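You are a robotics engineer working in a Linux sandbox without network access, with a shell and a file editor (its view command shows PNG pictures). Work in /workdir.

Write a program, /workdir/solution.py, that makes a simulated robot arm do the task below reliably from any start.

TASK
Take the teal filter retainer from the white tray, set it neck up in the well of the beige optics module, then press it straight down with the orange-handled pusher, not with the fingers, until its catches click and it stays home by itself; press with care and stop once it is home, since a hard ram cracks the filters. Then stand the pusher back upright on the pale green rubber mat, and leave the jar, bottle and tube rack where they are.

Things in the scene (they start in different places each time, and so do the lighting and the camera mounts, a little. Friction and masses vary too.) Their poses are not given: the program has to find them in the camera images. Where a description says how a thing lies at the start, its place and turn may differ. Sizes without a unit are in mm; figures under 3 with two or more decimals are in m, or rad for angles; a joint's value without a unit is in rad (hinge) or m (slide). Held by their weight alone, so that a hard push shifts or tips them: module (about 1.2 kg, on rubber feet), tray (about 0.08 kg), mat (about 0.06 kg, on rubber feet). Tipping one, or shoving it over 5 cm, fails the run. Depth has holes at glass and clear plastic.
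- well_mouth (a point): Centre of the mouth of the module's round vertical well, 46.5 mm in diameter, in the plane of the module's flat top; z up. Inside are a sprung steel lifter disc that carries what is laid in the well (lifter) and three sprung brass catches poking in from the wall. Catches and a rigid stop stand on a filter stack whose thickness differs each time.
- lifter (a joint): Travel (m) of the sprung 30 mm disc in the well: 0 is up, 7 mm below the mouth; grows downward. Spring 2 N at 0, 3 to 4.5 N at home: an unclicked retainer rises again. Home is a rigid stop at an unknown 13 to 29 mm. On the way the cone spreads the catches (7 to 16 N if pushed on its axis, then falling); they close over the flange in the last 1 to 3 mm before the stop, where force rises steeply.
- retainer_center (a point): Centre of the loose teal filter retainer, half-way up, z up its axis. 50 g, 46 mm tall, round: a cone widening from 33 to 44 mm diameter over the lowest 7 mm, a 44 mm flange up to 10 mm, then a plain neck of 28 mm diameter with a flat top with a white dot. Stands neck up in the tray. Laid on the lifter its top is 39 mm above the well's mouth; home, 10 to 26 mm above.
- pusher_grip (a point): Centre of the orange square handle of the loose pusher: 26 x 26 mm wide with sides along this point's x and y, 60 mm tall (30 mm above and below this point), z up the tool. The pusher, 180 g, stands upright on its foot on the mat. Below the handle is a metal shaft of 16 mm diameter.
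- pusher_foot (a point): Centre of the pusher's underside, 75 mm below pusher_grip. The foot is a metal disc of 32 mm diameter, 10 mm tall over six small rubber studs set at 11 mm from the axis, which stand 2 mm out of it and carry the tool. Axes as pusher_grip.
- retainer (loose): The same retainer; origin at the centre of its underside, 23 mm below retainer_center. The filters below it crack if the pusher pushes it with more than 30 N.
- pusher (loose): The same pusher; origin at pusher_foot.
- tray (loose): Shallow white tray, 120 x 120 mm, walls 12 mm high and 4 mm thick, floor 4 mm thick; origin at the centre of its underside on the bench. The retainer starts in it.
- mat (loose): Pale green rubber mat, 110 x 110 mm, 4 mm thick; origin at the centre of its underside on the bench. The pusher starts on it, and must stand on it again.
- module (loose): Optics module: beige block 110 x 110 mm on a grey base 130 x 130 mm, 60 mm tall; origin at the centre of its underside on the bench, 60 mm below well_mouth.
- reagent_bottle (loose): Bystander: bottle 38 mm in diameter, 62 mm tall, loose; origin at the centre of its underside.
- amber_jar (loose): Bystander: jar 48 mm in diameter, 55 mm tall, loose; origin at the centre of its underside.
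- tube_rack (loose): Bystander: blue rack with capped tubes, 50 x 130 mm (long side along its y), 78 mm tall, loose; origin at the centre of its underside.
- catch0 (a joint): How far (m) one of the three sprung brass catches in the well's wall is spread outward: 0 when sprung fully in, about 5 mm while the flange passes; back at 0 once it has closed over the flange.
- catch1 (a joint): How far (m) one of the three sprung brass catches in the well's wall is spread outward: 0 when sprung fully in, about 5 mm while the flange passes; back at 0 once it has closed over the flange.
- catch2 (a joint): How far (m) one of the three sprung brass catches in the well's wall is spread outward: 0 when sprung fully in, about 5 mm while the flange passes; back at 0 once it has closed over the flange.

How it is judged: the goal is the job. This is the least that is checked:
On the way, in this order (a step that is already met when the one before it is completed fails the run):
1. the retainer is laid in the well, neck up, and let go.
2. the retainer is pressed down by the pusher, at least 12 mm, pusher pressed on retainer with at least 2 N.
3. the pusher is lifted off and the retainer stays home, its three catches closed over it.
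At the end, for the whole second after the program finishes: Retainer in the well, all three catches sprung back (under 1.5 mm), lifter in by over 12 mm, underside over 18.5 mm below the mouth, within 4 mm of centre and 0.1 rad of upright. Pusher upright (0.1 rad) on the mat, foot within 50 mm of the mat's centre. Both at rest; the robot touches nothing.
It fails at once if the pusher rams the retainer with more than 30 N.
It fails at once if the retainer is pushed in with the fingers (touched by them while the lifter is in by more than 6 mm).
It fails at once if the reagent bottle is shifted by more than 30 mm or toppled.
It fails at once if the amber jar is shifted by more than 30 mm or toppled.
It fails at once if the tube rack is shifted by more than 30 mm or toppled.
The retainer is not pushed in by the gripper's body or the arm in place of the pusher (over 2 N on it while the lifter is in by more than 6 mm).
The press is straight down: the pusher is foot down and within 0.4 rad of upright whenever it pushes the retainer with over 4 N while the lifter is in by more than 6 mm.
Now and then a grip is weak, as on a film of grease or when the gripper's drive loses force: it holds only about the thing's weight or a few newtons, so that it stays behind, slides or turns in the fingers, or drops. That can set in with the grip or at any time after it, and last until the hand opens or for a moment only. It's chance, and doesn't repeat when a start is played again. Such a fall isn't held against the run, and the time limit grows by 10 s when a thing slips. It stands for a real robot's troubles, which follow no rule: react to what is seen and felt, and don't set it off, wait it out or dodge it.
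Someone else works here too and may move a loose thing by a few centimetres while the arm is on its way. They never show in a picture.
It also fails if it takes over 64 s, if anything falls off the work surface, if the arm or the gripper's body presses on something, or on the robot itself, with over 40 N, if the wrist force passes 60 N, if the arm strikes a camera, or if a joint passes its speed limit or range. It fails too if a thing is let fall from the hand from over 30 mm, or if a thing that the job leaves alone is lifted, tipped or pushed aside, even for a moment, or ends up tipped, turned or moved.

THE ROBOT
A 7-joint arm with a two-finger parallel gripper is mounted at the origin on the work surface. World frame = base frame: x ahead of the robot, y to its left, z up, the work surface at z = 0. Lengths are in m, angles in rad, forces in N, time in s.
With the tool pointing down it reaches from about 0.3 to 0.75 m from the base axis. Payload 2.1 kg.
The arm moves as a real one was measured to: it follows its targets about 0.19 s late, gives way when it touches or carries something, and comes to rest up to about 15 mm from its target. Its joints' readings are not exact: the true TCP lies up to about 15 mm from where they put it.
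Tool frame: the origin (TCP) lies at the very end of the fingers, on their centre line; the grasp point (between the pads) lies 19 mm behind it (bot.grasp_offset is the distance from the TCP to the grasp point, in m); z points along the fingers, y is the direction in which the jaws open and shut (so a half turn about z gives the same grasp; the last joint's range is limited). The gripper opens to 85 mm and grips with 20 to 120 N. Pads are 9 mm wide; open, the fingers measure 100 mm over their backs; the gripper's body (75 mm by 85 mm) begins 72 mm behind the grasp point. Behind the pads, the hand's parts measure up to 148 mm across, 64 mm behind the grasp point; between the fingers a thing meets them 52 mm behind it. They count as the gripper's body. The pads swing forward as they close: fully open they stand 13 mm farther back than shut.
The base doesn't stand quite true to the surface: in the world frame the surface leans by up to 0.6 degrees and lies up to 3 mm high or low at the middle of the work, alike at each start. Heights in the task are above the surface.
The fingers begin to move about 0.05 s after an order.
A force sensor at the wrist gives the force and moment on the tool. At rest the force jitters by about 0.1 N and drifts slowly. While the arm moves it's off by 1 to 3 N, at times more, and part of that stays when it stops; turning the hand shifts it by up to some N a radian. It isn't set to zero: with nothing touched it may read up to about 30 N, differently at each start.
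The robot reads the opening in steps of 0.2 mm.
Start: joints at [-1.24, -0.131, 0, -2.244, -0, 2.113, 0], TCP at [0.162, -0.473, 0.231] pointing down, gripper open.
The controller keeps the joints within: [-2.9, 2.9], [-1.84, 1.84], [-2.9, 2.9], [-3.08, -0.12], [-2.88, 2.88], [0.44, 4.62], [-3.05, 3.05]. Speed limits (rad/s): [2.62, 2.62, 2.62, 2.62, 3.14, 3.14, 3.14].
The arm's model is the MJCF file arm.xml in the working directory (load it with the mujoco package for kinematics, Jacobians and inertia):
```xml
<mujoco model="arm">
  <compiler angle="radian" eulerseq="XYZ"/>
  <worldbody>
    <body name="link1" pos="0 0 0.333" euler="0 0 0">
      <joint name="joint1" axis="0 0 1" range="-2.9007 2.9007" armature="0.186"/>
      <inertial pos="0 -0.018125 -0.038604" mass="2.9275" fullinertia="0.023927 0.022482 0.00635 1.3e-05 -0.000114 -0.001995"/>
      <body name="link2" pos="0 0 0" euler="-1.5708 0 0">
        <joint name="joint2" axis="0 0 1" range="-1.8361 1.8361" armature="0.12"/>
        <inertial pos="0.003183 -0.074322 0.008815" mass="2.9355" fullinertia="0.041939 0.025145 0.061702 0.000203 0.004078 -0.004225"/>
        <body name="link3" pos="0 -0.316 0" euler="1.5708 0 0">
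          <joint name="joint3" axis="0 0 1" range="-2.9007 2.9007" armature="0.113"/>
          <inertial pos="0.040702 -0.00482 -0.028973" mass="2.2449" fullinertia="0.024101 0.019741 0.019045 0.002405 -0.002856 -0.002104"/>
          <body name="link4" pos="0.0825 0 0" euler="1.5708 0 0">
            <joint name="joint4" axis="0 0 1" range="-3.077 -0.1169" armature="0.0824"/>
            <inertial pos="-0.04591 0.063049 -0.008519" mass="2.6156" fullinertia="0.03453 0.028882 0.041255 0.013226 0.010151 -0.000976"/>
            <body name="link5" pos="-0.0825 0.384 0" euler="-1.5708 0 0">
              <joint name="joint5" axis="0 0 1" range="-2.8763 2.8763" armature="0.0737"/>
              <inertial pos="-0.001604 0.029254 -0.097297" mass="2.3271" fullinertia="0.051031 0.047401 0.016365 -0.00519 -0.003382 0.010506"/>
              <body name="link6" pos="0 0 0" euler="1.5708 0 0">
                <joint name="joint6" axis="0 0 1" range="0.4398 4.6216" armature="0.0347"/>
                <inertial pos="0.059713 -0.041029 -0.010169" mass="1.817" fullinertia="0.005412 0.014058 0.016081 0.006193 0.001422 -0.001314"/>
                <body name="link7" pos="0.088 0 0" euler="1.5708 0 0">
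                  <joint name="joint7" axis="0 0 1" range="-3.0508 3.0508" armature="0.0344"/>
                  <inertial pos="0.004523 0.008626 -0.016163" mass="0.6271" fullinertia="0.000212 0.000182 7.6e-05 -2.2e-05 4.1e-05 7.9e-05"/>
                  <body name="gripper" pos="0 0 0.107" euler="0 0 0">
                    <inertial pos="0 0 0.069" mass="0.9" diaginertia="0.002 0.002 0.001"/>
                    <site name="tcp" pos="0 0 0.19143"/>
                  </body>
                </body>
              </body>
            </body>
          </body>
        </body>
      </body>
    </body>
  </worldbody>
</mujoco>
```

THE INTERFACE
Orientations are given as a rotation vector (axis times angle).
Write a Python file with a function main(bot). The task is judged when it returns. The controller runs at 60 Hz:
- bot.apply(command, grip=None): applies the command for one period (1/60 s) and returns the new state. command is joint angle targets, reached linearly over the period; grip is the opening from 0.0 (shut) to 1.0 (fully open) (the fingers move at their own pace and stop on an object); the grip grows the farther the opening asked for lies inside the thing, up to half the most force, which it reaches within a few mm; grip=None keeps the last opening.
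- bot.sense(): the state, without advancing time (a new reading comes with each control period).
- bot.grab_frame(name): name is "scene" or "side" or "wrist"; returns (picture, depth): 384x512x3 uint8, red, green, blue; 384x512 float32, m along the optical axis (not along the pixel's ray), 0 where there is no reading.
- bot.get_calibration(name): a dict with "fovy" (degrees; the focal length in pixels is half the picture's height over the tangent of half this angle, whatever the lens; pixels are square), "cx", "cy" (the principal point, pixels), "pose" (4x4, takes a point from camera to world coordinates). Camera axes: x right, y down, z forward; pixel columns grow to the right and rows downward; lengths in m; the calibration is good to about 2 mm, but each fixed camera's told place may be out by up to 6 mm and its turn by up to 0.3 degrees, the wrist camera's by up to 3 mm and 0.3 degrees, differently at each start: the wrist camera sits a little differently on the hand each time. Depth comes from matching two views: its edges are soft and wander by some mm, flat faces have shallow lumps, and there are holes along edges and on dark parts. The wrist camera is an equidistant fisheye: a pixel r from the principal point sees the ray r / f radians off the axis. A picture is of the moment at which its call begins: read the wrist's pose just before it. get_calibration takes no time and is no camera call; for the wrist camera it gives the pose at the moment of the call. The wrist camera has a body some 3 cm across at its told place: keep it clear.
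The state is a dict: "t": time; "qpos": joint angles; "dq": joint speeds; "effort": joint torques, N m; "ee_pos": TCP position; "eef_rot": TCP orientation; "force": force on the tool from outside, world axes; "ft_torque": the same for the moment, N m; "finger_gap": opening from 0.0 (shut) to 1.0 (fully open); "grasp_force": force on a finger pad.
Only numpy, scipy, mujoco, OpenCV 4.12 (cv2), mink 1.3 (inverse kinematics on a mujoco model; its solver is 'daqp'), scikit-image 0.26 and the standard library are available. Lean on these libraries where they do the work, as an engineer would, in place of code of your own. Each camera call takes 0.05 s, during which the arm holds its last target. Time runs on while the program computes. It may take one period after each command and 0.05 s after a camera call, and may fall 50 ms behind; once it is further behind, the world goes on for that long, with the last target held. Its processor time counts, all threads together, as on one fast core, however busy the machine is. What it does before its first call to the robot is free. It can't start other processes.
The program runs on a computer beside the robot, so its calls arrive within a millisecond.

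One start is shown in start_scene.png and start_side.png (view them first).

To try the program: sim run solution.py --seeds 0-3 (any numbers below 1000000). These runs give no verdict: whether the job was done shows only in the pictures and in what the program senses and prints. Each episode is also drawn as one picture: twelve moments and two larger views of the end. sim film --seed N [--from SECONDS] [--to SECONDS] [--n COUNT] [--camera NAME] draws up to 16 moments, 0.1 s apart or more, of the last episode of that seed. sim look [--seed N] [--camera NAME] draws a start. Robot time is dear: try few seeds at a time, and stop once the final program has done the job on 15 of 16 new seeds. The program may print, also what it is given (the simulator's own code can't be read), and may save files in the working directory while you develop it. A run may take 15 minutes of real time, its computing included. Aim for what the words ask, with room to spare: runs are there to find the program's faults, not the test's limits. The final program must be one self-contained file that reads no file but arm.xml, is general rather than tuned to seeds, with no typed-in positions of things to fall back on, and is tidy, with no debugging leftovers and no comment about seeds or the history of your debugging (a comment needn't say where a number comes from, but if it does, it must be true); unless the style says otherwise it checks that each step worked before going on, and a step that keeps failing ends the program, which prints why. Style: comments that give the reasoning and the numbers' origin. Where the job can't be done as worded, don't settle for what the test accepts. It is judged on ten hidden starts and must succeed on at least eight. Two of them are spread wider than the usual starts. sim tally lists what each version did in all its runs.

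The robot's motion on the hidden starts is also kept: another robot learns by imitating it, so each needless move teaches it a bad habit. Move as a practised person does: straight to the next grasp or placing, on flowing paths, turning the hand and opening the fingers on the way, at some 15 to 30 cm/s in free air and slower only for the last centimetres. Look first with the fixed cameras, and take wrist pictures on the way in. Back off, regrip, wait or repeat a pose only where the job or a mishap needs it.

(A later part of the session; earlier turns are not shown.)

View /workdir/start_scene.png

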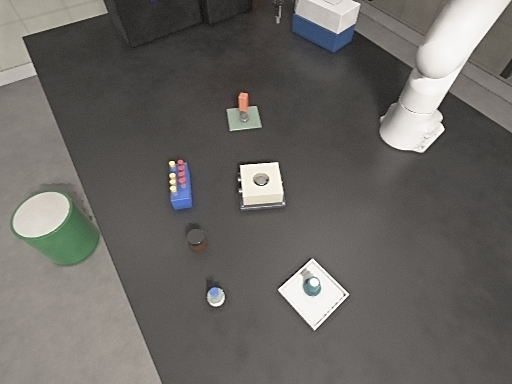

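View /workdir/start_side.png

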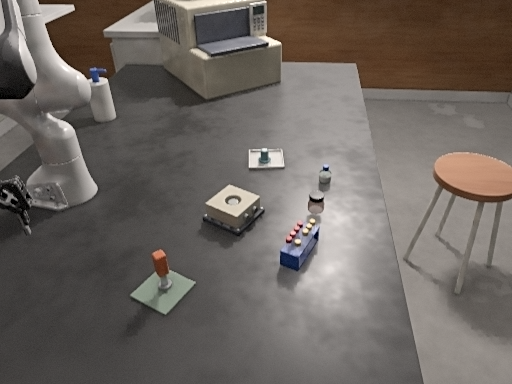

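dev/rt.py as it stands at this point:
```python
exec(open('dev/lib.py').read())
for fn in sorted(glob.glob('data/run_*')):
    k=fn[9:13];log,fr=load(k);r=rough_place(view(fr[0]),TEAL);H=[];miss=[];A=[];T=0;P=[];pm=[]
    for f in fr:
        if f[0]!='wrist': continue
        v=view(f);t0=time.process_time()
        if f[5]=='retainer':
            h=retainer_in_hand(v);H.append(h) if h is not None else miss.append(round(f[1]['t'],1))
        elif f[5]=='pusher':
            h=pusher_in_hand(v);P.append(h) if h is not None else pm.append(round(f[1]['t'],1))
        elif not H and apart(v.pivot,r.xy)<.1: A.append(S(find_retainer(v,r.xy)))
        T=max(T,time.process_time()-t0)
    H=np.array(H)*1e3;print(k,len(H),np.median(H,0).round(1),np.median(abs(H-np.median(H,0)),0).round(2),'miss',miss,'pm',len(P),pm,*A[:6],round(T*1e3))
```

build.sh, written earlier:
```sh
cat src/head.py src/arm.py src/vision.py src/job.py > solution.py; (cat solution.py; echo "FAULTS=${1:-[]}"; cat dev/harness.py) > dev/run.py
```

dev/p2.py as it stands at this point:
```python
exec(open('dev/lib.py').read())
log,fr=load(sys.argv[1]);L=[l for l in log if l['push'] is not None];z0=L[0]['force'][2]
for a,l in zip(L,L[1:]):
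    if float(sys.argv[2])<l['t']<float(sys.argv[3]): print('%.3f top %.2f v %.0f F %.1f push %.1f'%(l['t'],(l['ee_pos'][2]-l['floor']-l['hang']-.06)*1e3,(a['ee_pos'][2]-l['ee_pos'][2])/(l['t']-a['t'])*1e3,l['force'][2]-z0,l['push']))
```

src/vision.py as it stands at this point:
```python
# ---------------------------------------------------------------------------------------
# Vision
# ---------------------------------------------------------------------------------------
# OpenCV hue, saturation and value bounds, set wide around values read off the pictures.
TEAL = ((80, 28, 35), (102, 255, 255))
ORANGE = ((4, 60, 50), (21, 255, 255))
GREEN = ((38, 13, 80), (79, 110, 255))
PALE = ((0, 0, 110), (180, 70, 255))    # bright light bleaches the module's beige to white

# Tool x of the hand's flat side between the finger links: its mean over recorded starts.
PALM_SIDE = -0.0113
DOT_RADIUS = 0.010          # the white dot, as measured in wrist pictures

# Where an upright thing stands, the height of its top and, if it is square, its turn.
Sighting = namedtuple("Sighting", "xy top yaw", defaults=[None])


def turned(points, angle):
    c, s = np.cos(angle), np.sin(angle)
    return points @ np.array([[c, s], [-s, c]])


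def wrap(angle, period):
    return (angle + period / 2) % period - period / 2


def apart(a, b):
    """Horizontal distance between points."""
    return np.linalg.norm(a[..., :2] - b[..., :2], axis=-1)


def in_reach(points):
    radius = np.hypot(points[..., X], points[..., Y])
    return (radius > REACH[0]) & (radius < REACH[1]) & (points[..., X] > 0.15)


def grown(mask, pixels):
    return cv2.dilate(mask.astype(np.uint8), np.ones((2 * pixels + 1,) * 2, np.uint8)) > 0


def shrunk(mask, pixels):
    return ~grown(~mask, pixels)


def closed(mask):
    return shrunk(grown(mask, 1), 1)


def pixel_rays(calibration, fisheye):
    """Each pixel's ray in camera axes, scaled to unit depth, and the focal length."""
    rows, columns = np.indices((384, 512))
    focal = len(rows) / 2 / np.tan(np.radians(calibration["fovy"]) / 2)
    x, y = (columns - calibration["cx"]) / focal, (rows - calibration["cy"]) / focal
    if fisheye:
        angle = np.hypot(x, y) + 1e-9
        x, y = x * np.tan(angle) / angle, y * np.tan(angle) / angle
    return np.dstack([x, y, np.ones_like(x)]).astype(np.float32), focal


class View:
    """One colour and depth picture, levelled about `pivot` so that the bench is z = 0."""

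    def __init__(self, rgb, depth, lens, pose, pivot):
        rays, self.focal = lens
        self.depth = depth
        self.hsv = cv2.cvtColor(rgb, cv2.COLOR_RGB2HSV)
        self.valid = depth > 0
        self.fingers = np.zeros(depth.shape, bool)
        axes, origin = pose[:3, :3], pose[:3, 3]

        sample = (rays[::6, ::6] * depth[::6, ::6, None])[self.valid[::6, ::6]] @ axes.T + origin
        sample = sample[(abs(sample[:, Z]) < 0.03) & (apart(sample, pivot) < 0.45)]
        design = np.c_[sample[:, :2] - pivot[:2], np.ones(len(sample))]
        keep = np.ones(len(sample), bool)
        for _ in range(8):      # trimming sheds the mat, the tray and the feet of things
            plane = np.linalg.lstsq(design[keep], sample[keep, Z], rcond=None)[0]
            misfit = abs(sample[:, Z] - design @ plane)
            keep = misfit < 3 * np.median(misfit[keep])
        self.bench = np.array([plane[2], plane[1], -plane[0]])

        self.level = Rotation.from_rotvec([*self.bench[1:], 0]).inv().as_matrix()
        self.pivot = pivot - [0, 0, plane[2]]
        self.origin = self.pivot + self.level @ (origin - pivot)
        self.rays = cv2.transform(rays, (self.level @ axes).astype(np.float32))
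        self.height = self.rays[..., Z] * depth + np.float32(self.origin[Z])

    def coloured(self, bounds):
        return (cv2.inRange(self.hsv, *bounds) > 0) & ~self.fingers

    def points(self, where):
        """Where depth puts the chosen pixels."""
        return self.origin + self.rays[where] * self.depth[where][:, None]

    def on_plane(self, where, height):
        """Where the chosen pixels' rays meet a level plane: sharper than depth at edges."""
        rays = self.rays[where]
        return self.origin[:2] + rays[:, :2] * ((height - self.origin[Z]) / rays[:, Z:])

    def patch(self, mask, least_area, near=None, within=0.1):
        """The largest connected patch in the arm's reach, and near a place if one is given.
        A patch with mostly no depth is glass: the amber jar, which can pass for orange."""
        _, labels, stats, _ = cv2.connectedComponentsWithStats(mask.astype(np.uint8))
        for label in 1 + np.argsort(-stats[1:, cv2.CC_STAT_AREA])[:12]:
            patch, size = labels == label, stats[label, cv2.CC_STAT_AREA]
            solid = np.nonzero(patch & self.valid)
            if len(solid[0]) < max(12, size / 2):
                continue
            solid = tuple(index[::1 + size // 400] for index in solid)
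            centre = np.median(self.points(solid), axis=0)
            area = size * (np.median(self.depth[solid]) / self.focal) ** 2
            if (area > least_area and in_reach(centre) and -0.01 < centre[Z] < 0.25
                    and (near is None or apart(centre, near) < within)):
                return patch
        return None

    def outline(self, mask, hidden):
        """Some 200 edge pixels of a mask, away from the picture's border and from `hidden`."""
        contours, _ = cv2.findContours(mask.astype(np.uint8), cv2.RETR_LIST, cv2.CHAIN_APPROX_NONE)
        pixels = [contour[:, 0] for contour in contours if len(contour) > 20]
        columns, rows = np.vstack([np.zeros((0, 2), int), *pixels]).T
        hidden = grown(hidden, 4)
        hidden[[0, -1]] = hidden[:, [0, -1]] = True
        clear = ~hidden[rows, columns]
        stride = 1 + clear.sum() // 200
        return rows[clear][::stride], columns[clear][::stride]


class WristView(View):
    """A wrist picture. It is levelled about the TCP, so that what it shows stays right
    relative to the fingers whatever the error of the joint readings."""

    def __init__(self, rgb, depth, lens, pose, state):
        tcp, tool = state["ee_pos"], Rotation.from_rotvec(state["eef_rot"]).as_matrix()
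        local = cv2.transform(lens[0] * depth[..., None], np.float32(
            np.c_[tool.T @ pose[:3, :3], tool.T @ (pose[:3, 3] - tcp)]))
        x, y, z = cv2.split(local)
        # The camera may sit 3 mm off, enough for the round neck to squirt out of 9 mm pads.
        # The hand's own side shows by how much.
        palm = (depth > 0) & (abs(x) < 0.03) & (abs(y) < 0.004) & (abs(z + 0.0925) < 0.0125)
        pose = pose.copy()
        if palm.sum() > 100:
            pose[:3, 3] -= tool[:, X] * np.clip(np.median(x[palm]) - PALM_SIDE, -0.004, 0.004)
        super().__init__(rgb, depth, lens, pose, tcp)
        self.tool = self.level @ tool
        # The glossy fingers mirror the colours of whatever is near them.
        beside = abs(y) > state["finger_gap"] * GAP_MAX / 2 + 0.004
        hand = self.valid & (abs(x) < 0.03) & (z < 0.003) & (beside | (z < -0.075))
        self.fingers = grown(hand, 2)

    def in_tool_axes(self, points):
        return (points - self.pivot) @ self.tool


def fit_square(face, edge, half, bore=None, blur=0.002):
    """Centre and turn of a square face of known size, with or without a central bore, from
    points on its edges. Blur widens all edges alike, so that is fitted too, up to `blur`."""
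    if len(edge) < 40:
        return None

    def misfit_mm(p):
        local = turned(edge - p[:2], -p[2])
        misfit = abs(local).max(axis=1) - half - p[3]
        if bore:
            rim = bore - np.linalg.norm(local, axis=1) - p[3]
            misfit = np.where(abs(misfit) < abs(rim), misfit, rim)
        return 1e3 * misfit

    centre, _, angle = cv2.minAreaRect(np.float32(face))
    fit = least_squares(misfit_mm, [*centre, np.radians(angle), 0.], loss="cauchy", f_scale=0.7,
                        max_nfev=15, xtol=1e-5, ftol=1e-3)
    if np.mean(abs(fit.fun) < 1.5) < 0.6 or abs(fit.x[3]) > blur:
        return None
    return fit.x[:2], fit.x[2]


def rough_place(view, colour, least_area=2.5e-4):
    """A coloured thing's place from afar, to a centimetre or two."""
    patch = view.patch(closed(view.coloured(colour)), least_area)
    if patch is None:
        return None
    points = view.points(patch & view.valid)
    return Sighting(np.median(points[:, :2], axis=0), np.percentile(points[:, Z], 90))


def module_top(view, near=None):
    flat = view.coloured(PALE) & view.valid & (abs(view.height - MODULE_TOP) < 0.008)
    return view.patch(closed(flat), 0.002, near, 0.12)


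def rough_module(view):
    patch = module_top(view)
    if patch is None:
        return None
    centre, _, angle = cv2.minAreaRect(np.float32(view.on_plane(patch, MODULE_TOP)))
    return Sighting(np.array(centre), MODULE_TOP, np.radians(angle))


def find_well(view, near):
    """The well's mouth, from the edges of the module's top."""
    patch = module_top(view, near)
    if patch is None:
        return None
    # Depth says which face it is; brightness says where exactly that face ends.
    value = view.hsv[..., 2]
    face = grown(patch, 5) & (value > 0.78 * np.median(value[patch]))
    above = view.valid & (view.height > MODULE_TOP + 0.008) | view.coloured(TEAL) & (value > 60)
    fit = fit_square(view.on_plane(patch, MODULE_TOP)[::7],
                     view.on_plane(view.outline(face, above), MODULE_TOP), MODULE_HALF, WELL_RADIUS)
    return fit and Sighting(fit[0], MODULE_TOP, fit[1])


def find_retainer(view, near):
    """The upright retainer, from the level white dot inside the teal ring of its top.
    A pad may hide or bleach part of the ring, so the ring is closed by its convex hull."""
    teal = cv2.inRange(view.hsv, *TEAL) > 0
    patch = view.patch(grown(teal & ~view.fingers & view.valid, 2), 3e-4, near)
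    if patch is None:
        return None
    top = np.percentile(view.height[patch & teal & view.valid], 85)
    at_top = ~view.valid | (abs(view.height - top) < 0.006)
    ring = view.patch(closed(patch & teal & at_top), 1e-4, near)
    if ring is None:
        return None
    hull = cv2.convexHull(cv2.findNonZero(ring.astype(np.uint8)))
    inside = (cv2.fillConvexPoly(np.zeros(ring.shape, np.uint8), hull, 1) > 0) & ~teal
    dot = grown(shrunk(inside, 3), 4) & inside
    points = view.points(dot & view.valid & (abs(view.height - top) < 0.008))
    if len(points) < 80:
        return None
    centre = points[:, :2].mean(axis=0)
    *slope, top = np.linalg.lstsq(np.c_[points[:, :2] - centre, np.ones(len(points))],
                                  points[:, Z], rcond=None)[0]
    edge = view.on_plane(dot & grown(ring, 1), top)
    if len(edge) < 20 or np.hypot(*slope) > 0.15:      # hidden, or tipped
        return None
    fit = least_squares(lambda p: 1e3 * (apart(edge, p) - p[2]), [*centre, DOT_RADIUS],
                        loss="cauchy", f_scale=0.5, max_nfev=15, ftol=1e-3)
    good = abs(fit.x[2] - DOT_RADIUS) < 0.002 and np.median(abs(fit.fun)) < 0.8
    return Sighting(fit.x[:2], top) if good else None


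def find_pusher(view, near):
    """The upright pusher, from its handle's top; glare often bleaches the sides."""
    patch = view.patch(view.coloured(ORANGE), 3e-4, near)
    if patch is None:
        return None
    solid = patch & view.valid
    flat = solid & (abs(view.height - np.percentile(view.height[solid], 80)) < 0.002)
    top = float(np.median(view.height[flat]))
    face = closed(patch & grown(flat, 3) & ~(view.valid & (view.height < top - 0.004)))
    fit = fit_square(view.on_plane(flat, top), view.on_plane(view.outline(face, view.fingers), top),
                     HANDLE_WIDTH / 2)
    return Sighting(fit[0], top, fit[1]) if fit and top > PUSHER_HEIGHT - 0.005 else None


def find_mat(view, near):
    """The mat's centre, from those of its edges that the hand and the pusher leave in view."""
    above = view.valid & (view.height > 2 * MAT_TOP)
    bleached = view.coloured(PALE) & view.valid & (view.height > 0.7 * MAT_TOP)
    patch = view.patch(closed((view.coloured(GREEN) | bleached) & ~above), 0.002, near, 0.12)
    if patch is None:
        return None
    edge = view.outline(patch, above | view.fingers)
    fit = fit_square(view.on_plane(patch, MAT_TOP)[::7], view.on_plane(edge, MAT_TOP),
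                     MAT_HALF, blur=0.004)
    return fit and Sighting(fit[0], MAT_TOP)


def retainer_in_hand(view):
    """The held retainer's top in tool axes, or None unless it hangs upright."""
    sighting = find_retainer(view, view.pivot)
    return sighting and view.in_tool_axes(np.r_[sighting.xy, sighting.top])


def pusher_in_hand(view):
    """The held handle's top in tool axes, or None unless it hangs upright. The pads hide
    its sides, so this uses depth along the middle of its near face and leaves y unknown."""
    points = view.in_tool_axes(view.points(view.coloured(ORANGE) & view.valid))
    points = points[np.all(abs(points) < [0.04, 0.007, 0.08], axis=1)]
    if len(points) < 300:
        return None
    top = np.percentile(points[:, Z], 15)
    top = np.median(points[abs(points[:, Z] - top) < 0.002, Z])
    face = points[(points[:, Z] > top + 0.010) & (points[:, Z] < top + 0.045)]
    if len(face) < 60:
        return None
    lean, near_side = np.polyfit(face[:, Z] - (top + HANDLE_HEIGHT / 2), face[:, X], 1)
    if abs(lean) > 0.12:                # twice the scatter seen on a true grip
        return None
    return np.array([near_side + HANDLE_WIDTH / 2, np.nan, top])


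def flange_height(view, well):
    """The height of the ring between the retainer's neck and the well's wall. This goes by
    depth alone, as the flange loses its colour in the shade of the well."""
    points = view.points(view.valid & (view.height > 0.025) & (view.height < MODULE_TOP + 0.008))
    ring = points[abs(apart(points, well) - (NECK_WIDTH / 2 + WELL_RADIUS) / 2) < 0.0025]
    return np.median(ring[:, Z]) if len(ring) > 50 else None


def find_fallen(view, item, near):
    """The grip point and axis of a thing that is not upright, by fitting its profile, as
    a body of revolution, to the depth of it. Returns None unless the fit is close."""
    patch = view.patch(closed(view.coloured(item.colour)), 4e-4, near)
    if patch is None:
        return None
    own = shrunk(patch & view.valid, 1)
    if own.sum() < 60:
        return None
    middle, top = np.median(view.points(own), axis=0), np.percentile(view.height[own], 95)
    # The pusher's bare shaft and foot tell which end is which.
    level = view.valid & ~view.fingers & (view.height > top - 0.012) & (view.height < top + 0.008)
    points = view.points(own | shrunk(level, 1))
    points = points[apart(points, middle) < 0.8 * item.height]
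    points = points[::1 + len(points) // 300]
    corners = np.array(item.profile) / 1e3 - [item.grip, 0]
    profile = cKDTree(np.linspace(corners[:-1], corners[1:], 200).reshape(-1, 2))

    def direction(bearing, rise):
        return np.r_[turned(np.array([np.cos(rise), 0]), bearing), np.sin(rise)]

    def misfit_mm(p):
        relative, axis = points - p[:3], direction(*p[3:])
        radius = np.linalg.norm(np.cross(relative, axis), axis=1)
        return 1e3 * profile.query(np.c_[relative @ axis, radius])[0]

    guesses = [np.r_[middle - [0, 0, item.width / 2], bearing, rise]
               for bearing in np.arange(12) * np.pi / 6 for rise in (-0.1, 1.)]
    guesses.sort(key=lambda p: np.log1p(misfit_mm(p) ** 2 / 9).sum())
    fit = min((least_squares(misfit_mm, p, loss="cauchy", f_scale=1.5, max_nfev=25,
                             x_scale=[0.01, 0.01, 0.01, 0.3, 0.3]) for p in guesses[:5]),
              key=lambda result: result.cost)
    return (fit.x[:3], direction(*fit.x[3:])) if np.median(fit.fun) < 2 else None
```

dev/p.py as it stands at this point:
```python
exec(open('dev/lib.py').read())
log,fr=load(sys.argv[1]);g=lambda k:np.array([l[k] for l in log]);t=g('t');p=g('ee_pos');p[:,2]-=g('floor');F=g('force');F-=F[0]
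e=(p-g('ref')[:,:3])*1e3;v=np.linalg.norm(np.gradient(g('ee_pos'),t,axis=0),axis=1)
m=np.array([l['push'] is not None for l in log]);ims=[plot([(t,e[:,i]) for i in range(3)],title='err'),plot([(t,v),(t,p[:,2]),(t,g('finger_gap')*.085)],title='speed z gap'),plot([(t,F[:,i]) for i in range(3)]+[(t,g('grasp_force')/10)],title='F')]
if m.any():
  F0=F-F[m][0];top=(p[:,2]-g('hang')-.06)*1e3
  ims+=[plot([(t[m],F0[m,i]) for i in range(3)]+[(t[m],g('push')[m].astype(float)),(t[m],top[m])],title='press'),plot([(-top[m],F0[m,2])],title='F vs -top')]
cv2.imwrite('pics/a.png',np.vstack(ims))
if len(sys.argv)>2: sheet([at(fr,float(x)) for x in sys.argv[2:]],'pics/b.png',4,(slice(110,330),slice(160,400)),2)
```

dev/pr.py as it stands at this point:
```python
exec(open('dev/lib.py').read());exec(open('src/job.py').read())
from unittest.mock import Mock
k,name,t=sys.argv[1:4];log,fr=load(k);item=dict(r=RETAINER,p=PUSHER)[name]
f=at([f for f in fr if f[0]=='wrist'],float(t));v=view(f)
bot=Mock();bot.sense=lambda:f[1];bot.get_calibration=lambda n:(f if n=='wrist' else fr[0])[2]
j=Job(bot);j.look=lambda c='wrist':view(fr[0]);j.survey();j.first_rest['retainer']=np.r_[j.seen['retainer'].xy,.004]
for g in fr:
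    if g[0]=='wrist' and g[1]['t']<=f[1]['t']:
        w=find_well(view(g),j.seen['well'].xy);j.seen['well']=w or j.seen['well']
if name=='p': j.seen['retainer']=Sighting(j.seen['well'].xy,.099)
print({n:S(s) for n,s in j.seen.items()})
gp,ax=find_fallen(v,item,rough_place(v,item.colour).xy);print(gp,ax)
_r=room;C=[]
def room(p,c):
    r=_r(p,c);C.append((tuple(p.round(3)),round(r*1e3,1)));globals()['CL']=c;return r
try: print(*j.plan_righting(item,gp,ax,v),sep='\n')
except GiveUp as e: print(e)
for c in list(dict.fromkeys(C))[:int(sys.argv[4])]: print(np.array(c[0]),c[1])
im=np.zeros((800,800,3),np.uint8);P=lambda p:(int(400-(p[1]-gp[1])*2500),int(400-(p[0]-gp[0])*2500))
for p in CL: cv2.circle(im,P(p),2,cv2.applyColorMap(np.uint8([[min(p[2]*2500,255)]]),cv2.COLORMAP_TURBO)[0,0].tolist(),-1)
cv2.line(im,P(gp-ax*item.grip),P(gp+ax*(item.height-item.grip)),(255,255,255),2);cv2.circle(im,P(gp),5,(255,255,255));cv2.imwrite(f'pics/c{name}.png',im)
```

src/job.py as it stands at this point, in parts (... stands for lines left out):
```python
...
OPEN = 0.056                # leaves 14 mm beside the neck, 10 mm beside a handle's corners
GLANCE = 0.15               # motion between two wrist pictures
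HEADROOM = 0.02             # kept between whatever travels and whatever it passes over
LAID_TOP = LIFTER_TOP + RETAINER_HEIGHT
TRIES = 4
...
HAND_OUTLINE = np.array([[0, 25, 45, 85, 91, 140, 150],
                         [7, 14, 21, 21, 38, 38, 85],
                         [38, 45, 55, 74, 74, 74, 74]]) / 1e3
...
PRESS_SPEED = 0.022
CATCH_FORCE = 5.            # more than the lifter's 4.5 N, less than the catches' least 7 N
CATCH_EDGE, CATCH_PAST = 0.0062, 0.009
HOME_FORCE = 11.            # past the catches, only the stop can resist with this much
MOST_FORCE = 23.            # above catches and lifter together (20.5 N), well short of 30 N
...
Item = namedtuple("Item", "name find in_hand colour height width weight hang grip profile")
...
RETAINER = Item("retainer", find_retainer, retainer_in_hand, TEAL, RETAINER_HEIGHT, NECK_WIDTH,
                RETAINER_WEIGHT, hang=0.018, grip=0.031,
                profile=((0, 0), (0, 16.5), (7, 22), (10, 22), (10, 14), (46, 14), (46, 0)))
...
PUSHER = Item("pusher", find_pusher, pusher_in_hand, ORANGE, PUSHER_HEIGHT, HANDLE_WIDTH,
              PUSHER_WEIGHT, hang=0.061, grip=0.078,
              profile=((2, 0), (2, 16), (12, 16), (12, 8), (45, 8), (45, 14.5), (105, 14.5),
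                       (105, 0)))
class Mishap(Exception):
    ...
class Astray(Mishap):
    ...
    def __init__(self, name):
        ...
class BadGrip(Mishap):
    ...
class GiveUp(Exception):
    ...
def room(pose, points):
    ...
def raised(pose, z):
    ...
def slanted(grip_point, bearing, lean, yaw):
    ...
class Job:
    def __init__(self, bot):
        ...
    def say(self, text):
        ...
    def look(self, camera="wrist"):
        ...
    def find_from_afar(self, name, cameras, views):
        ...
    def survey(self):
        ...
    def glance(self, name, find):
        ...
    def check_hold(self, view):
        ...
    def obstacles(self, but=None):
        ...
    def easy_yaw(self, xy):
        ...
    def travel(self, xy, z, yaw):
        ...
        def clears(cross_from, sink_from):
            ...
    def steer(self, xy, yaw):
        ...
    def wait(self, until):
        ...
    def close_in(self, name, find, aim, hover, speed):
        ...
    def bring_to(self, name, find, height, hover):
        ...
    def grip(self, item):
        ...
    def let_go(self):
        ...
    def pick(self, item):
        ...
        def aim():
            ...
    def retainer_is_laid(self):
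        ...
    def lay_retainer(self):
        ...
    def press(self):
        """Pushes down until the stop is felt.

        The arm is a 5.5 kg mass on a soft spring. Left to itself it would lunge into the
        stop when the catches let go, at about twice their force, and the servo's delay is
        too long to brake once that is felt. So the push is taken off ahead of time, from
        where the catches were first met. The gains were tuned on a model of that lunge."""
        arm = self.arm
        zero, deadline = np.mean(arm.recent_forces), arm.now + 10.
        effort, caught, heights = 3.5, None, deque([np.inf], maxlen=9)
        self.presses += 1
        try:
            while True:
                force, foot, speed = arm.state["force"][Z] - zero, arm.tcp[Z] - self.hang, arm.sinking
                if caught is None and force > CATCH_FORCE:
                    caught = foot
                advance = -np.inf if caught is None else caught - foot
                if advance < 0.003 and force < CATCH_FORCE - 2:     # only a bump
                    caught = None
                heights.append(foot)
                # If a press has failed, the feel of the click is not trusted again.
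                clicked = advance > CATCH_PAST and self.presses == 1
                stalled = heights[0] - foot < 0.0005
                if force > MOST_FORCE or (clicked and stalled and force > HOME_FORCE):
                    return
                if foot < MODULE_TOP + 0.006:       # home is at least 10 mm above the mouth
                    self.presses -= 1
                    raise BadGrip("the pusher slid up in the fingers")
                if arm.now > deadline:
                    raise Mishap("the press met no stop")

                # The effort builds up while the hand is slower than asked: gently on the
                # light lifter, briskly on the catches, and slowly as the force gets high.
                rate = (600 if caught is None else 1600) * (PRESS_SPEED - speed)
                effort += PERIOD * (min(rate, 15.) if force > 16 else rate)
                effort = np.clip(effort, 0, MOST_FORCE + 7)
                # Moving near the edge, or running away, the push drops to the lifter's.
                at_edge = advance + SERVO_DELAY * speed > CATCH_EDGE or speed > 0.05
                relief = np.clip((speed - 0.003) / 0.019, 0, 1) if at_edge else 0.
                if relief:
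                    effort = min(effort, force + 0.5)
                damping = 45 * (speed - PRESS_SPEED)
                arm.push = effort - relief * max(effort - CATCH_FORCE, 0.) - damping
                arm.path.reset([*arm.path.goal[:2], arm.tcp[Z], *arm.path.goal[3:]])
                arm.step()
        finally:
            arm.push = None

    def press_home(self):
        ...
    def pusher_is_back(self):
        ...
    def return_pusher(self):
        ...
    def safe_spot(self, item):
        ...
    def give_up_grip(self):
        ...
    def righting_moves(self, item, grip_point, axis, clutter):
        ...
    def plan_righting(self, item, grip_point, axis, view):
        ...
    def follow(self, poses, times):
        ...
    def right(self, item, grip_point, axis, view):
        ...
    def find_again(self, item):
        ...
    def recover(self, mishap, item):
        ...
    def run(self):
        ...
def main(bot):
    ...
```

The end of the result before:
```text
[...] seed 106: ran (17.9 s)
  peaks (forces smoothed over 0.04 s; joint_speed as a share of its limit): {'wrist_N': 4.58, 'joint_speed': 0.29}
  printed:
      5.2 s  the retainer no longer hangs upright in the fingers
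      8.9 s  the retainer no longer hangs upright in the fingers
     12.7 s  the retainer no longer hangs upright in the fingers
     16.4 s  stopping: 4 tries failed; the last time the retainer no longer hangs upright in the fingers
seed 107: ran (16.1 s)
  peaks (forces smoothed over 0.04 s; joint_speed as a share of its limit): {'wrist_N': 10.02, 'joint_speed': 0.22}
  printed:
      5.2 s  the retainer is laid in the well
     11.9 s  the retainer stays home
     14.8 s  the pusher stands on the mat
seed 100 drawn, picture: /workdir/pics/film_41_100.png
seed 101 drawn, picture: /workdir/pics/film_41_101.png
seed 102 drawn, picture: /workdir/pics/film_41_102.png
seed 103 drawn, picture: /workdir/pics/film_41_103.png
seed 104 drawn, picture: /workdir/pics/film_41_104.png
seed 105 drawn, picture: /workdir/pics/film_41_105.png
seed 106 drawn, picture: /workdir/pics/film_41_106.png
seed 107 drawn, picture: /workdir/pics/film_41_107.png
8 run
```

```bash
cd /workdir; sim run dev/run.py --seeds 106 | tee /tmp/o; K=$(grep LOG /tmp/o | awk '{print $2}'); cat > dev/d.py <<'E'
exec(open('dev/lib.py').read())
src=open('src/vision.py').read();a=src.index('def find_retainer');b=src.index('def find_pusher')
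exec(src[a:b].replace('return None','return locals()').replace('return Sighting(fit.x[:2], top) if good else None','return locals()').replace('def find_retainer','def dbg'))
log,fr=load(sys.argv[1]);ims=[]
for f in [f for f in fr if f[5]=='retainer'][:12:2]:
    v=view(f);L=dbg(v,v.pivot);print(f[1]['t'],L.get('good'),L.get('top'),L.get('slope'),L['fit'].x if 'fit' in L else list(L)[-1],np.median(abs(L['fit'].fun)) if 'fit' in L else '')
    c=(slice(180,300),slice(225,325));m=np.zeros_like(f[3]);m[...,0]=L['teal']*120
    for ch,n in((1,'ring'),(2,'dot')):
        if L.get(n) is not None: m[...,ch]=L[n]*200
    ims.append(np.vstack([cv2.resize(x[c],None,fx=3,fy=3,interpolation=0) for x in(f[3][...,::-1],m,cv2.applyColorMap(v.hsv[...,1]*2,cv2.COLORMAP_TURBO))]))
cv2.imwrite('pics/a.png',np.hstack(ims))
E
python dev/d.py $K
```

View /workdir/pics/a.png

```text
seed 106: ran (17.88 s)
  peaks (forces smoothed over 0.04 s; joint_speed as a share of its limit): {'wrist_N': 4.2, 'joint_speed': 0.29}
  printed:
      5.2 s  the retainer no longer hangs upright in the fingers
      8.9 s  the retainer no longer hangs upright in the fingers
     12.6 s  the retainer no longer hangs upright in the fingers
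     16.3 s  stopping: 4 tries failed; the last time the retainer no longer hangs upright in the fingers
    LOG 0369
seed 106 drawn, picture: /workdir/pics/film_42_106.png
1 run
4.9833 None None None patch 
5.5167 None None None patch 
8.8833 None None None patch 
12.3667 None None None patch 
12.9 None None None patch 
16.2833 None None None patch
```

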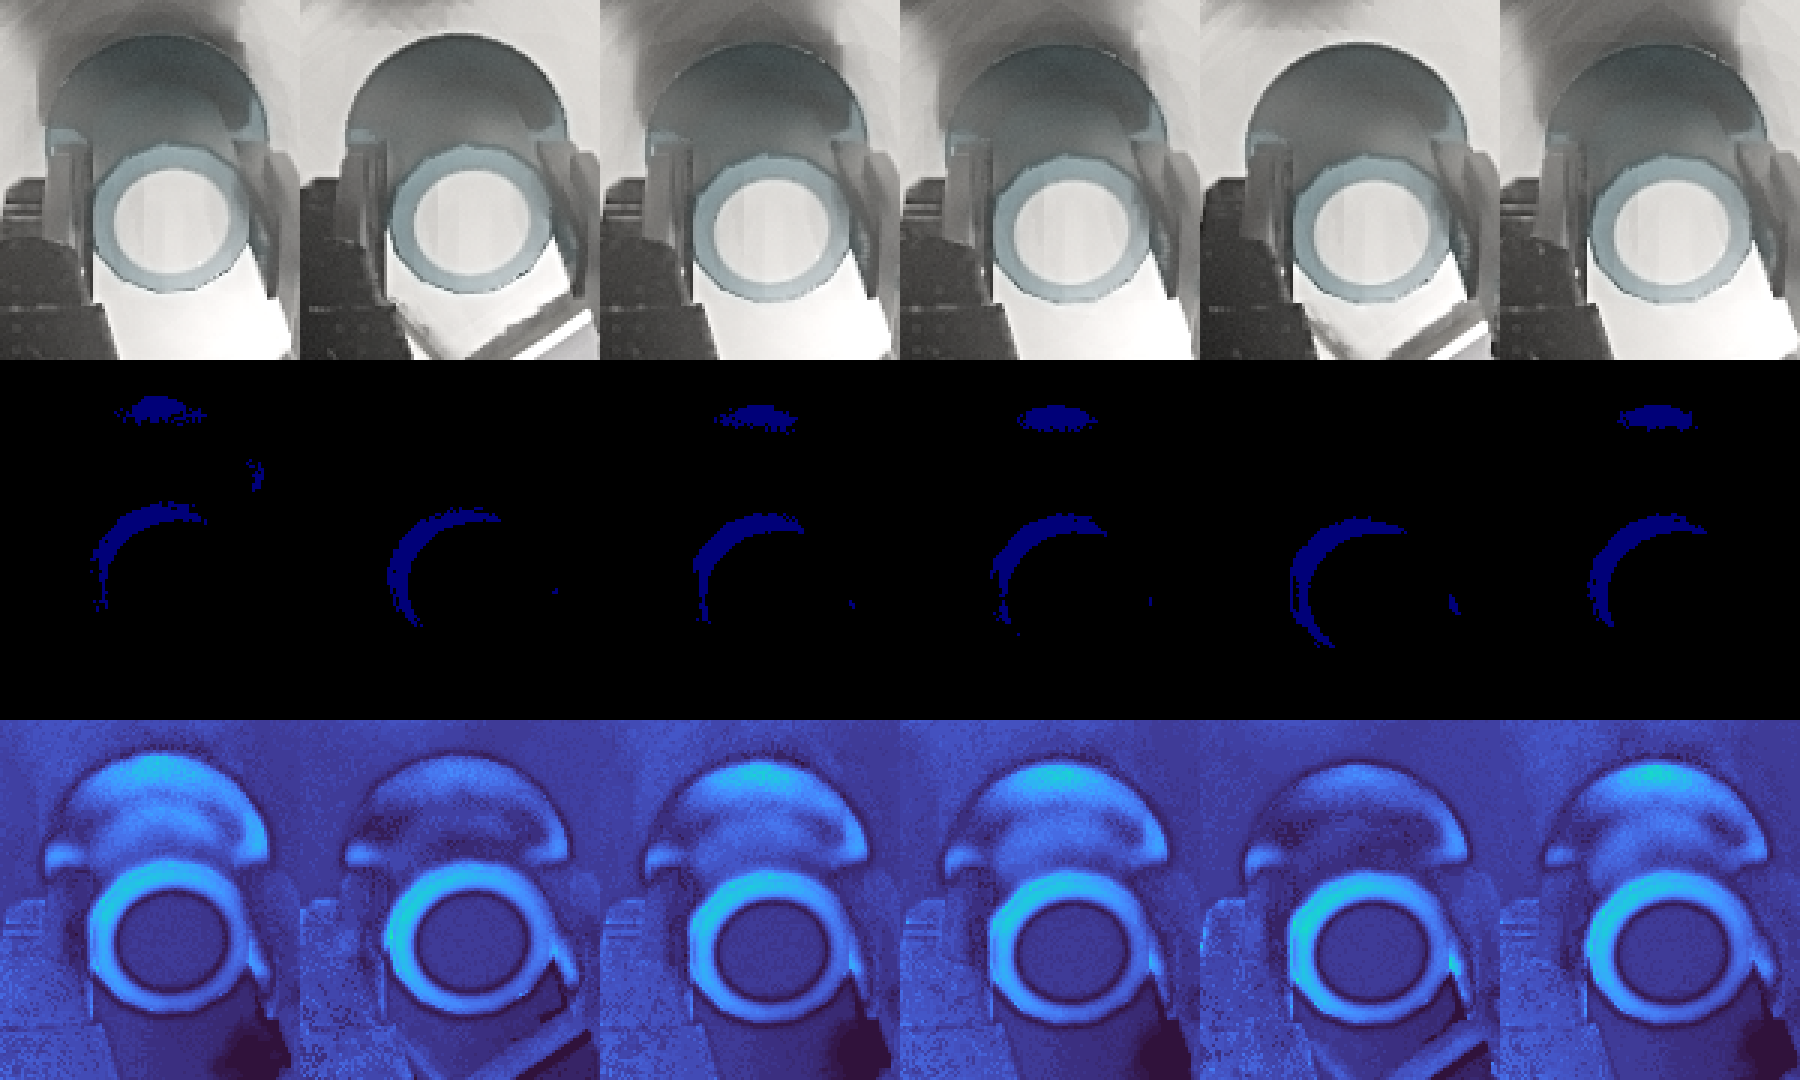

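```bash
cd /workdir; python - <<'E'
def rep(a,b):
    global s
    assert a in s,a
    s=s.replace(a,b)
s=open('src/vision.py').read()
a=s.index('def find_retainer');b=s.index('def find_pusher')
s=s[:a]+'''def bright_discs(view):
    """Outlines of round, bright spots at a range of thresholds. The red channel sets white
    off against teal even when glare has bleached the teal to grey."""
    red = np.ascontiguousarray(view.rgb[..., 0])
    for threshold in range(70, 250, 15):
        contours, _ = cv2.findContours(np.uint8(red > threshold), cv2.RETR_LIST, cv2.CHAIN_APPROX_NONE)
        for contour in contours:
            if 30 < len(contour) < 250:
                _, radius = cv2.minEnclosingCircle(contour)
                # Negative area marks a bright spot's outline, positive that of a hole.
                if -cv2.contourArea(contour, oriented=True) > 0.65 * np.pi * radius ** 2:
                    yield contour


def find_retainer(view, near):
    """The upright retainer, from its white dot: level, of the right size, and raised."""
    best, least_misfit = None, 0.0006
    for contour in bright_discs(view):
        columns, rows = contour[:, 0].T
        # Points from halfway to the middle out to the edge sample the dot's face.
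        face = tuple(np.rint(np.linspace(index.mean(), index, 5)[2:]).astype(int).ravel()
                     for index in (rows, columns))
        points = view.points(face)[view.valid[face]]
        if len(points) < 50:
            continue
        centre = points.mean(axis=0)
        if apart(centre, near) > 0.1 or centre[Z] < RETAINER_HEIGHT - 0.005:
            continue
        *slope, top = np.linalg.lstsq(np.c_[points[:, :2] - centre[:2], np.ones(len(points))],
                                      points[:, Z], rcond=None)[0]
        edge = view.on_plane((rows, columns), top)
        xy = np.linalg.lstsq(np.c_[2 * edge, np.ones(len(edge))], (edge ** 2).sum(axis=1),
                             rcond=None)[0][:2]
        radii = apart(edge, xy)
        if (np.hypot(*slope) < 0.15 and abs(radii.mean() - DOT_RADIUS) < 0.0012
                and radii.std() < least_misfit):
            best, least_misfit = Sighting(xy, top), radii.std()
    return best


'''+s[b:]
rep("        self.depth = depth\n","        self.rgb, self.depth = rgb, depth\n")
rep("        contours, _ = cv2.findContours(np.uint8(red > threshold), cv2.RETR_LIST, cv2.CHAIN_APPROX_NONE)\n","        bright = np.uint8(red > threshold)\n        contours, _ = cv2.findContours(bright, cv2.RETR_LIST, cv2.CHAIN_APPROX_NONE)\n")
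rep("        # Points from halfway to the middle out to the edge sample the dot's face.\n","        # The dot's face is sampled from half its radius out to its edge.\n")
rep('''    points = view.in_tool_axes(view.points(view.coloured(ORANGE) & view.valid))
    points = points[np.all(abs(points) < [0.04, 0.007, 0.08], axis=1)]
''','''    points = view.in_tool_axes(view.points(view.valid & (view.height > view.pivot[Z] - 0.03)))
    points = points[np.all(abs(points) < [0.03, 0.007, 0.066], axis=1)]     # between the pads
''')
rep('''    patch = view.patch(view.coloured(ORANGE), 3e-4, near)
''','''    low = view.valid & (view.height < PUSHER_HEIGHT - 0.02)
    patch = view.patch(view.coloured(FADED_ORANGE) & ~low, 3e-4, near)
''')
rep("GREEN = ","FADED_ORANGE = ((0, 35, 50), (25, 255, 255))    # for use above the beige module's height\nGREEN = ")
open('src/vision.py','w').write(s)
s=open('src/job.py').read()
rep('''                force, foot, speed = arm.state["force"][Z] - zero, arm.tcp[Z] - self.hang, arm.sinking
''','''                force = arm.state["force"][Z] - zero
                foot, speed = arm.tcp[Z] - self.hang, arm.sinking
''')
open('src/job.py','w').write(s)
E
sh build.sh; cat >> dev/rt.py <<'E'
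    p=rough_place(view(fr[0]),ORANGE);Q=[find_pusher(view(f),p.xy) for f in fr if f[0]=='wrist' and not f[5] and apart(f[1]['ee_pos'],p.xy)<.06]
    print('      P',np.median(P,0).round(4) if P else '',np.std(P,0).round(4) if P else '',*map(S,Q[:6]))
    v=view(fr[0]);print('      teal area',[(s,(lambda q:0 if q is None else int(q.sum()))(v.patch(closed(v.coloured(((80,s,35),TEAL[1]))),2.5e-4)),S(rough_place(v,((80,s,35),TEAL[1])))) for s in(15,22,28,40)])
E
OMP_NUM_THREADS=1 python dev/rt.py
```

```text
0118 7 [  1.4   0.5 -28.3] [0.08 0.02 0.02] miss [5.1, 5.3] pm 16 [10.7, 15.2] - (600.2 377.0 t50.6 y0) (600.1 376.4 t50.5 y0) (600.2 376.8 t50.7 y0) 23
      P [ 0.0022     nan -0.0442] [0.0002    nan 0.    ] (426.7 -281.8 t109.4 y-15) (426.9 -282.5 t109.5 y-17) (427.4 -282.4 t109.5 y-12) (417.0 -276.6 t109.5 y-15)
      teal area [(15, 215, '(607.6 380.0 t45.7 y0)'), (22, 200, '(608.0 380.2 t44.2 y0)'), (28, 168, '(608.4 381.5 t42.4 y0)'), (40, 81, '(608.0 385.8 t41.7 y0)')]
0139 11 [  0.7  -0.9 -27.4] [0.08 0.02 0.03] miss [] pm 14 [8.9, 9.8, 12.9, 14.7] (581.0 -228.7 t50.5 y0) - (583.0 -228.8 t50.2 y0) 29
      P [ 0.0028     nan -0.0437] [0.0001    nan 0.    ] (515.5 298.8 t108.6 y12) (515.7 299.8 t108.6 y14) (516.2 299.9 t108.7 y14) (516.0 299.8 t108.7 y9) (523.1 308.7 t108.6 y14)
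      teal area [(15, 133, '(580.0 -208.2 t40.6 y0)'), (22, 120, '(579.7 -208.0 t40.7 y0)'), (28, 112, '(580.3 -207.8 t40.9 y0)'), (40, 92, '(580.3 -207.5 t38.5 y0)')]
0369 11 [  1.5  -0.6 -28. ] [0.15 0.02 0.05] miss [] pm 0 [] (599.0 288.4 t50.2 y0) (599.5 288.9 t50.2 y0) (599.7 288.9 t50.2 y0) (599.5 288.8 t50.2 y0) (599.6 289.1 t50.3 y0) 26
      P  
      teal area [(15, 254, '(597.3 295.2 t40.8 y0)'), (22, 224, '(597.7 295.8 t40.0 y0)'), (28, 209, '(598.0 295.5 t39.5 y0)'), (40, 174, '(599.2 296.3 t34.0 y0)')]
0672 10 [ -0.3   1.7 -27.8] [0.05 0.06 0.02] miss [] pm 18 [] (602.3 -273.5 t50.3 y0) (603.2 -273.4 t50.5 y0) (604.4 -273.1 t50.5 y0) (605.3 -272.6 t50.6 y0) (606.0 -272.3 t50.6 y0) 27
      P [ 0.0003     nan -0.0441] [0.0003    nan 0.    ] (549.9 319.3 t109.5 y-32) (551.2 319.6 t109.4 y-33) (551.6 321.1 t109.4 y-31) (551.5 320.8 t109.4 y-30) (536.4 315.0 t109.4 y-35)
      teal area [(15, 112, '(613.3 -251.3 t40.3 y0)'), (22, 112, '(613.3 -251.3 t40.3 y0)'), (28, 103, '(613.3 -251.3 t38.5 y0)'), (40, 94, '(612.7 -250.8 t38.1 y0)')]
1064 8 [  0.6   2.4 -28. ] [0.05 0.02 0.04] miss [] pm 6 [11.1] - (524.9 218.9 t50.6 y0) (524.3 218.6 t50.7 y0) 25
      P [ 0.003    nan -0.044] [0.003     nan 0.0063] (521.3 -284.1 t109.6 y-1) (520.4 -284.9 t109.6 y4) (520.7 -284.6 t109.5 y-0) (521.6 -284.9 t109.6 y3) (521.8 -284.6 t109.5 y-1)
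      teal area [(15, 211, '(520.5 229.2 t42.2 y0)'), (22, 194, '(520.9 229.5 t42.1 y0)'), (28, 177, '(520.9 229.6 t42.2 y0)'), (40, 151, '(521.6 229.3 t40.7 y0)')]
1087 7 [  1.2  -1.  -28.3] [0.01 0.01 0.07] miss [] pm 20 [] - (521.6 234.6 t50.2 y0) (521.7 234.6 t50.1 y0) (521.9 235.1 t50.1 y0) 22
      P [ 0.0027     nan -0.0448] [0.0002    nan 0.001 ] (366.6 -268.9 t108.6 y1) (365.2 -270.1 t108.5 y-0) (364.3 -271.0 t108.5 y-3) (363.9 -270.3 t108.4 y0) (364.3 -270.2 t108.5 y-0) (391.2 -281.1 t108.4 y4)
      teal area [(15, 227, '(528.3 238.6 t46.3 y0)'), (22, 197, '(528.8 239.5 t46.3 y0)'), (28, 178, '(529.0 240.0 t45.8 y0)'), (40, 146, '(529.5 240.3 t43.2 y0)')]
1238 10 [  1.3   0.3 -28.2] [0.05 0.   0.03] miss [] pm 18 [] (537.2 -179.0 t50.8 y0) (537.9 -178.5 t50.8 y0) (538.4 -178.3 t51.0 y0) 25
      P [ 0.0013     nan -0.0443] [0.0002    nan 0.    ] (442.8 371.1 t109.9 y-23) (442.9 372.5 t110.0 y-23) (443.4 372.6 t110.0 y-23) (443.5 372.6 t110.0 y-21) (443.7 373.0 t110.0 y-21) (444.3 373.7 t110.0 y-22)
      teal area [(15, 135, '(535.4 -157.5 t43.6 y0)'), (22, 123, '(535.9 -157.5 t43.6 y0)'), (28, 109, '(535.6 -157.0 t43.2 y0)'), (40, 80, '(534.6 -155.8 t43.1 y0)')]
1261 6 [  0.2  -2.  -27.8] [0.11 0.02 0.04] miss [4.7] pm 0 [] - (594.7 -255.0 t50.5 y0) (594.9 -255.1 t50.4 y0) (595.1 -254.8 t50.5 y0) 25
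      P  
      teal area [(15, 135, '(589.5 -242.4 t40.7 y0)'), (22, 119, '(589.7 -241.8 t40.7 y0)'), (28, 111, '(589.5 -241.8 t40.8 y0)'), (40, 89, '(589.0 -241.1 t38.4 y0)')]
1552 10 [  1.9   1.5 -29.4] [0.23 0.04 0.11] miss [] pm 11 [] (585.7 -162.1 t50.7 y0) (586.3 -162.2 t50.7 y0) (586.6 -161.6 t50.7 y0) 25
      P [ 0.006      nan -0.0446] [0.0017    nan 0.0065] (435.2 227.3 t109.6 y-38) (435.3 228.7 t109.6 y-42) (435.5 229.2 t109.6 y-44) (436.0 229.6 t109.6 y-41) (437.0 228.2 t109.5 y-44) (433.1 229.3 t109.7 y-44)
      teal area [(15, 131, '(587.9 -139.1 t44.9 y0)'), (22, 116, '(588.7 -139.0 t42.5 y0)'), (28, 106, '(588.4 -138.8 t43.2 y0)'), (40, 68, '(586.7 -137.5 t41.6 y0)')]
1967 19 [  0.8  -0.3 -29. ] [0.09 0.03 0.05] miss [3.9] pm 9 [] (515.8 -318.3 t50.9 y0) (516.2 -318.0 t50.9 y0) (516.9 -317.7 t51.0 y0) 27
      P [ 0.0021     nan -0.0442] [0.0002    nan 0.    ] - (585.8 354.2 t110.2 y32) (586.2 354.4 t110.2 y31) (585.7 354.3 t110.1 y34) (585.6 354.2 t110.2 y31) (586.5 353.6 t110.3 y34)
      teal area [(15, 106, '(518.2 -306.6 t40.5 y0)'), (22, 98, '(518.2 -306.3 t40.5 y0)'), (28, 91, '(518.2 -306.0 t41.6 y0)'), (40, 63, '(518.8 -304.7 t39.3 y0)')]
2261 9 [ -0.4  -0.3 -27.6] [0.03 0.03 0.03] miss [] pm 16 [] (615.9 -236.6 t50.3 y0) (616.6 -236.2 t50.6 y0) (617.2 -236.1 t50.4 y0) 33
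      P [ 0.0027     nan -0.0438] [0.0002    nan 0.    ] (542.9 249.8 t109.2 y-20) (543.0 250.1 t109.1 y-24) (542.4 250.5 t109.0 y-24) (542.6 250.5 t109.0 y-25) (542.1 234.6 t109.0 y-24)
      teal area [(15, 131, '(617.4 -216.8 t42.8 y0)'), (22, 115, '(618.5 -216.7 t42.6 y0)'), (28, 108, '(618.2 -216.5 t43.1 y0)'), (40, 88, '(618.5 -216.0 t39.0 y0)')]
2370 8 [  1.   -1.5 -28.1] [0.1  0.05 0.04] miss [] pm 18 [] (604.6 187.4 t50.2 y0) (605.1 187.3 t50.3 y0) (604.9 186.4 t50.4 y0) (604.8 186.9 t50.5 y0) 25
      P [ 0.0024     nan -0.0437] [0.0002    nan 0.    ] (483.3 -238.3 t109.0 y-22) (484.0 -238.2 t109.1 y-18) (483.9 -237.6 t109.0 y-16) (475.5 -243.5 t109.1 y-18)
      teal area [(15, 192, '(602.7 198.3 t43.1 y0)'), (22, 177, '(602.9 199.0 t42.7 y0)'), (28, 162, '(603.1 199.2 t43.1 y0)'), (40, 141, '(603.3 199.6 t43.1 y0)')]
2502 11 [  0.4  -1.2 -23.5] [0.06 0.03 0.03] miss [] pm 13 [] (531.6 346.0 t50.6 y0) (531.6 346.0 t50.7 y0) (531.9 346.4 t50.6 y0) 28
      P [ 0.0029     nan -0.0441] [0.0002    nan 0.    ] - (591.5 -191.5 t109.6 y22) (591.2 -192.1 t109.6 y22) (591.4 -191.7 t109.5 y22) (590.6 -191.7 t109.5 y18) (590.3 -192.3 t109.5 y24)
      teal area [(15, 215, '(535.8 348.0 t45.4 y0)'), (22, 193, '(536.3 347.8 t45.2 y0)'), (28, 166, '(536.7 347.5 t43.6 y0)'), (40, 81, '(537.8 343.8 t33.4 y0)')]
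2519 8 [  0.   -1.3 -27.8] [0.04 0.   0.01] miss [] pm 26 [] (533.7 -266.0 t50.3 y0) (534.3 -265.7 t50.6 y0) (535.1 -265.4 t50.7 y0) (535.6 -265.0 t50.7 y0) 27
      P [-0.0005     nan -0.0441] [0.0002    nan 0.    ] - (472.8 329.4 t109.6 y37) (472.9 330.1 t109.6 y33) (472.6 329.5 t109.5 y35) (472.2 329.7 t109.6 y37) (472.1 330.1 t109.6 y35)
      teal area [(15, 120, '(533.9 -253.4 t41.0 y0)'), (22, 109, '(534.3 -253.4 t39.9 y0)'), (28, 98, '(534.6 -253.3 t39.0 y0)'), (40, 70, '(533.4 -252.5 t34.2 y0)')]
2952 4 [  0.5  -0.9 -27.5] [0.03 0.06 0.03] miss [5.2, 5.4, 5.6, 5.8, 6.1] pm 21 [10.6, 11.0] (588.6 176.7 t50.3 y0) (589.0 176.9 t50.4 y0) (588.9 177.3 t50.5 y0) 24
      P [ 0.0032     nan -0.0439] [0.0004    nan 0.0001] (429.3 -194.3 t108.9 y45) (428.2 -194.8 t109.0 y43) (428.0 -194.4 t109.0 y-44) (428.9 -194.4 t109.0 y40) (420.4 -169.1 t109.0 y19) (419.8 -168.9 t109.0 y19)
      teal area [(15, 164, '(590.2 193.2 t43.1 y0)'), (22, 149, '(590.4 193.4 t42.6 y0)'), (28, 130, '(590.6 193.8 t41.5 y0)'), (40, 48, '(590.3 195.0 t39.1 y0)')]
3676 13 [  0.8  -1.2 -27.6] [0.06 0.05 0.01] miss [] pm 19 [20.2] - (463.3 388.3 t50.4 y0) (463.1 387.3 t50.4 y0) 26
      P [ 0.0025     nan -0.0437] [0.0009    nan 0.0113] (457.1 -375.5 t109.2 y-31) (457.2 -375.6 t109.0 y-39) (457.0 -375.5 t109.0 y-37) (457.0 -375.6 t109.0 y-37)
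      teal area [(15, 254, '(462.8 381.5 t45.4 y0)'), (22, 237, '(463.3 381.4 t44.1 y0)'), (28, 223, '(463.3 380.9 t43.7 y0)'), (40, 196, '(463.7 381.3 t40.3 y0)')]
5601 10 [  1.5  -0.4 -28.3] [0.04 0.03 0.02] miss [] pm 16 [] (492.1 -227.5 t50.4 y0) (493.1 -227.2 t50.4 y0) 28
      P [ 0.0029     nan -0.0445] [0.0002    nan 0.    ] (464.5 194.1 t108.9 y15) (464.0 194.9 t109.0 y14) (464.9 195.1 t108.9 y12) (465.7 195.4 t108.9 y12) (446.0 174.7 t109.0 y14)
      teal area [(15, 119, '(491.0 -209.9 t40.6 y0)'), (22, 105, '(492.5 -209.9 t39.5 y0)'), (28, 97, '(492.3 -209.6 t39.1 y0)'), (40, 72, '(492.0 -209.2 t36.3 y0)')]
```

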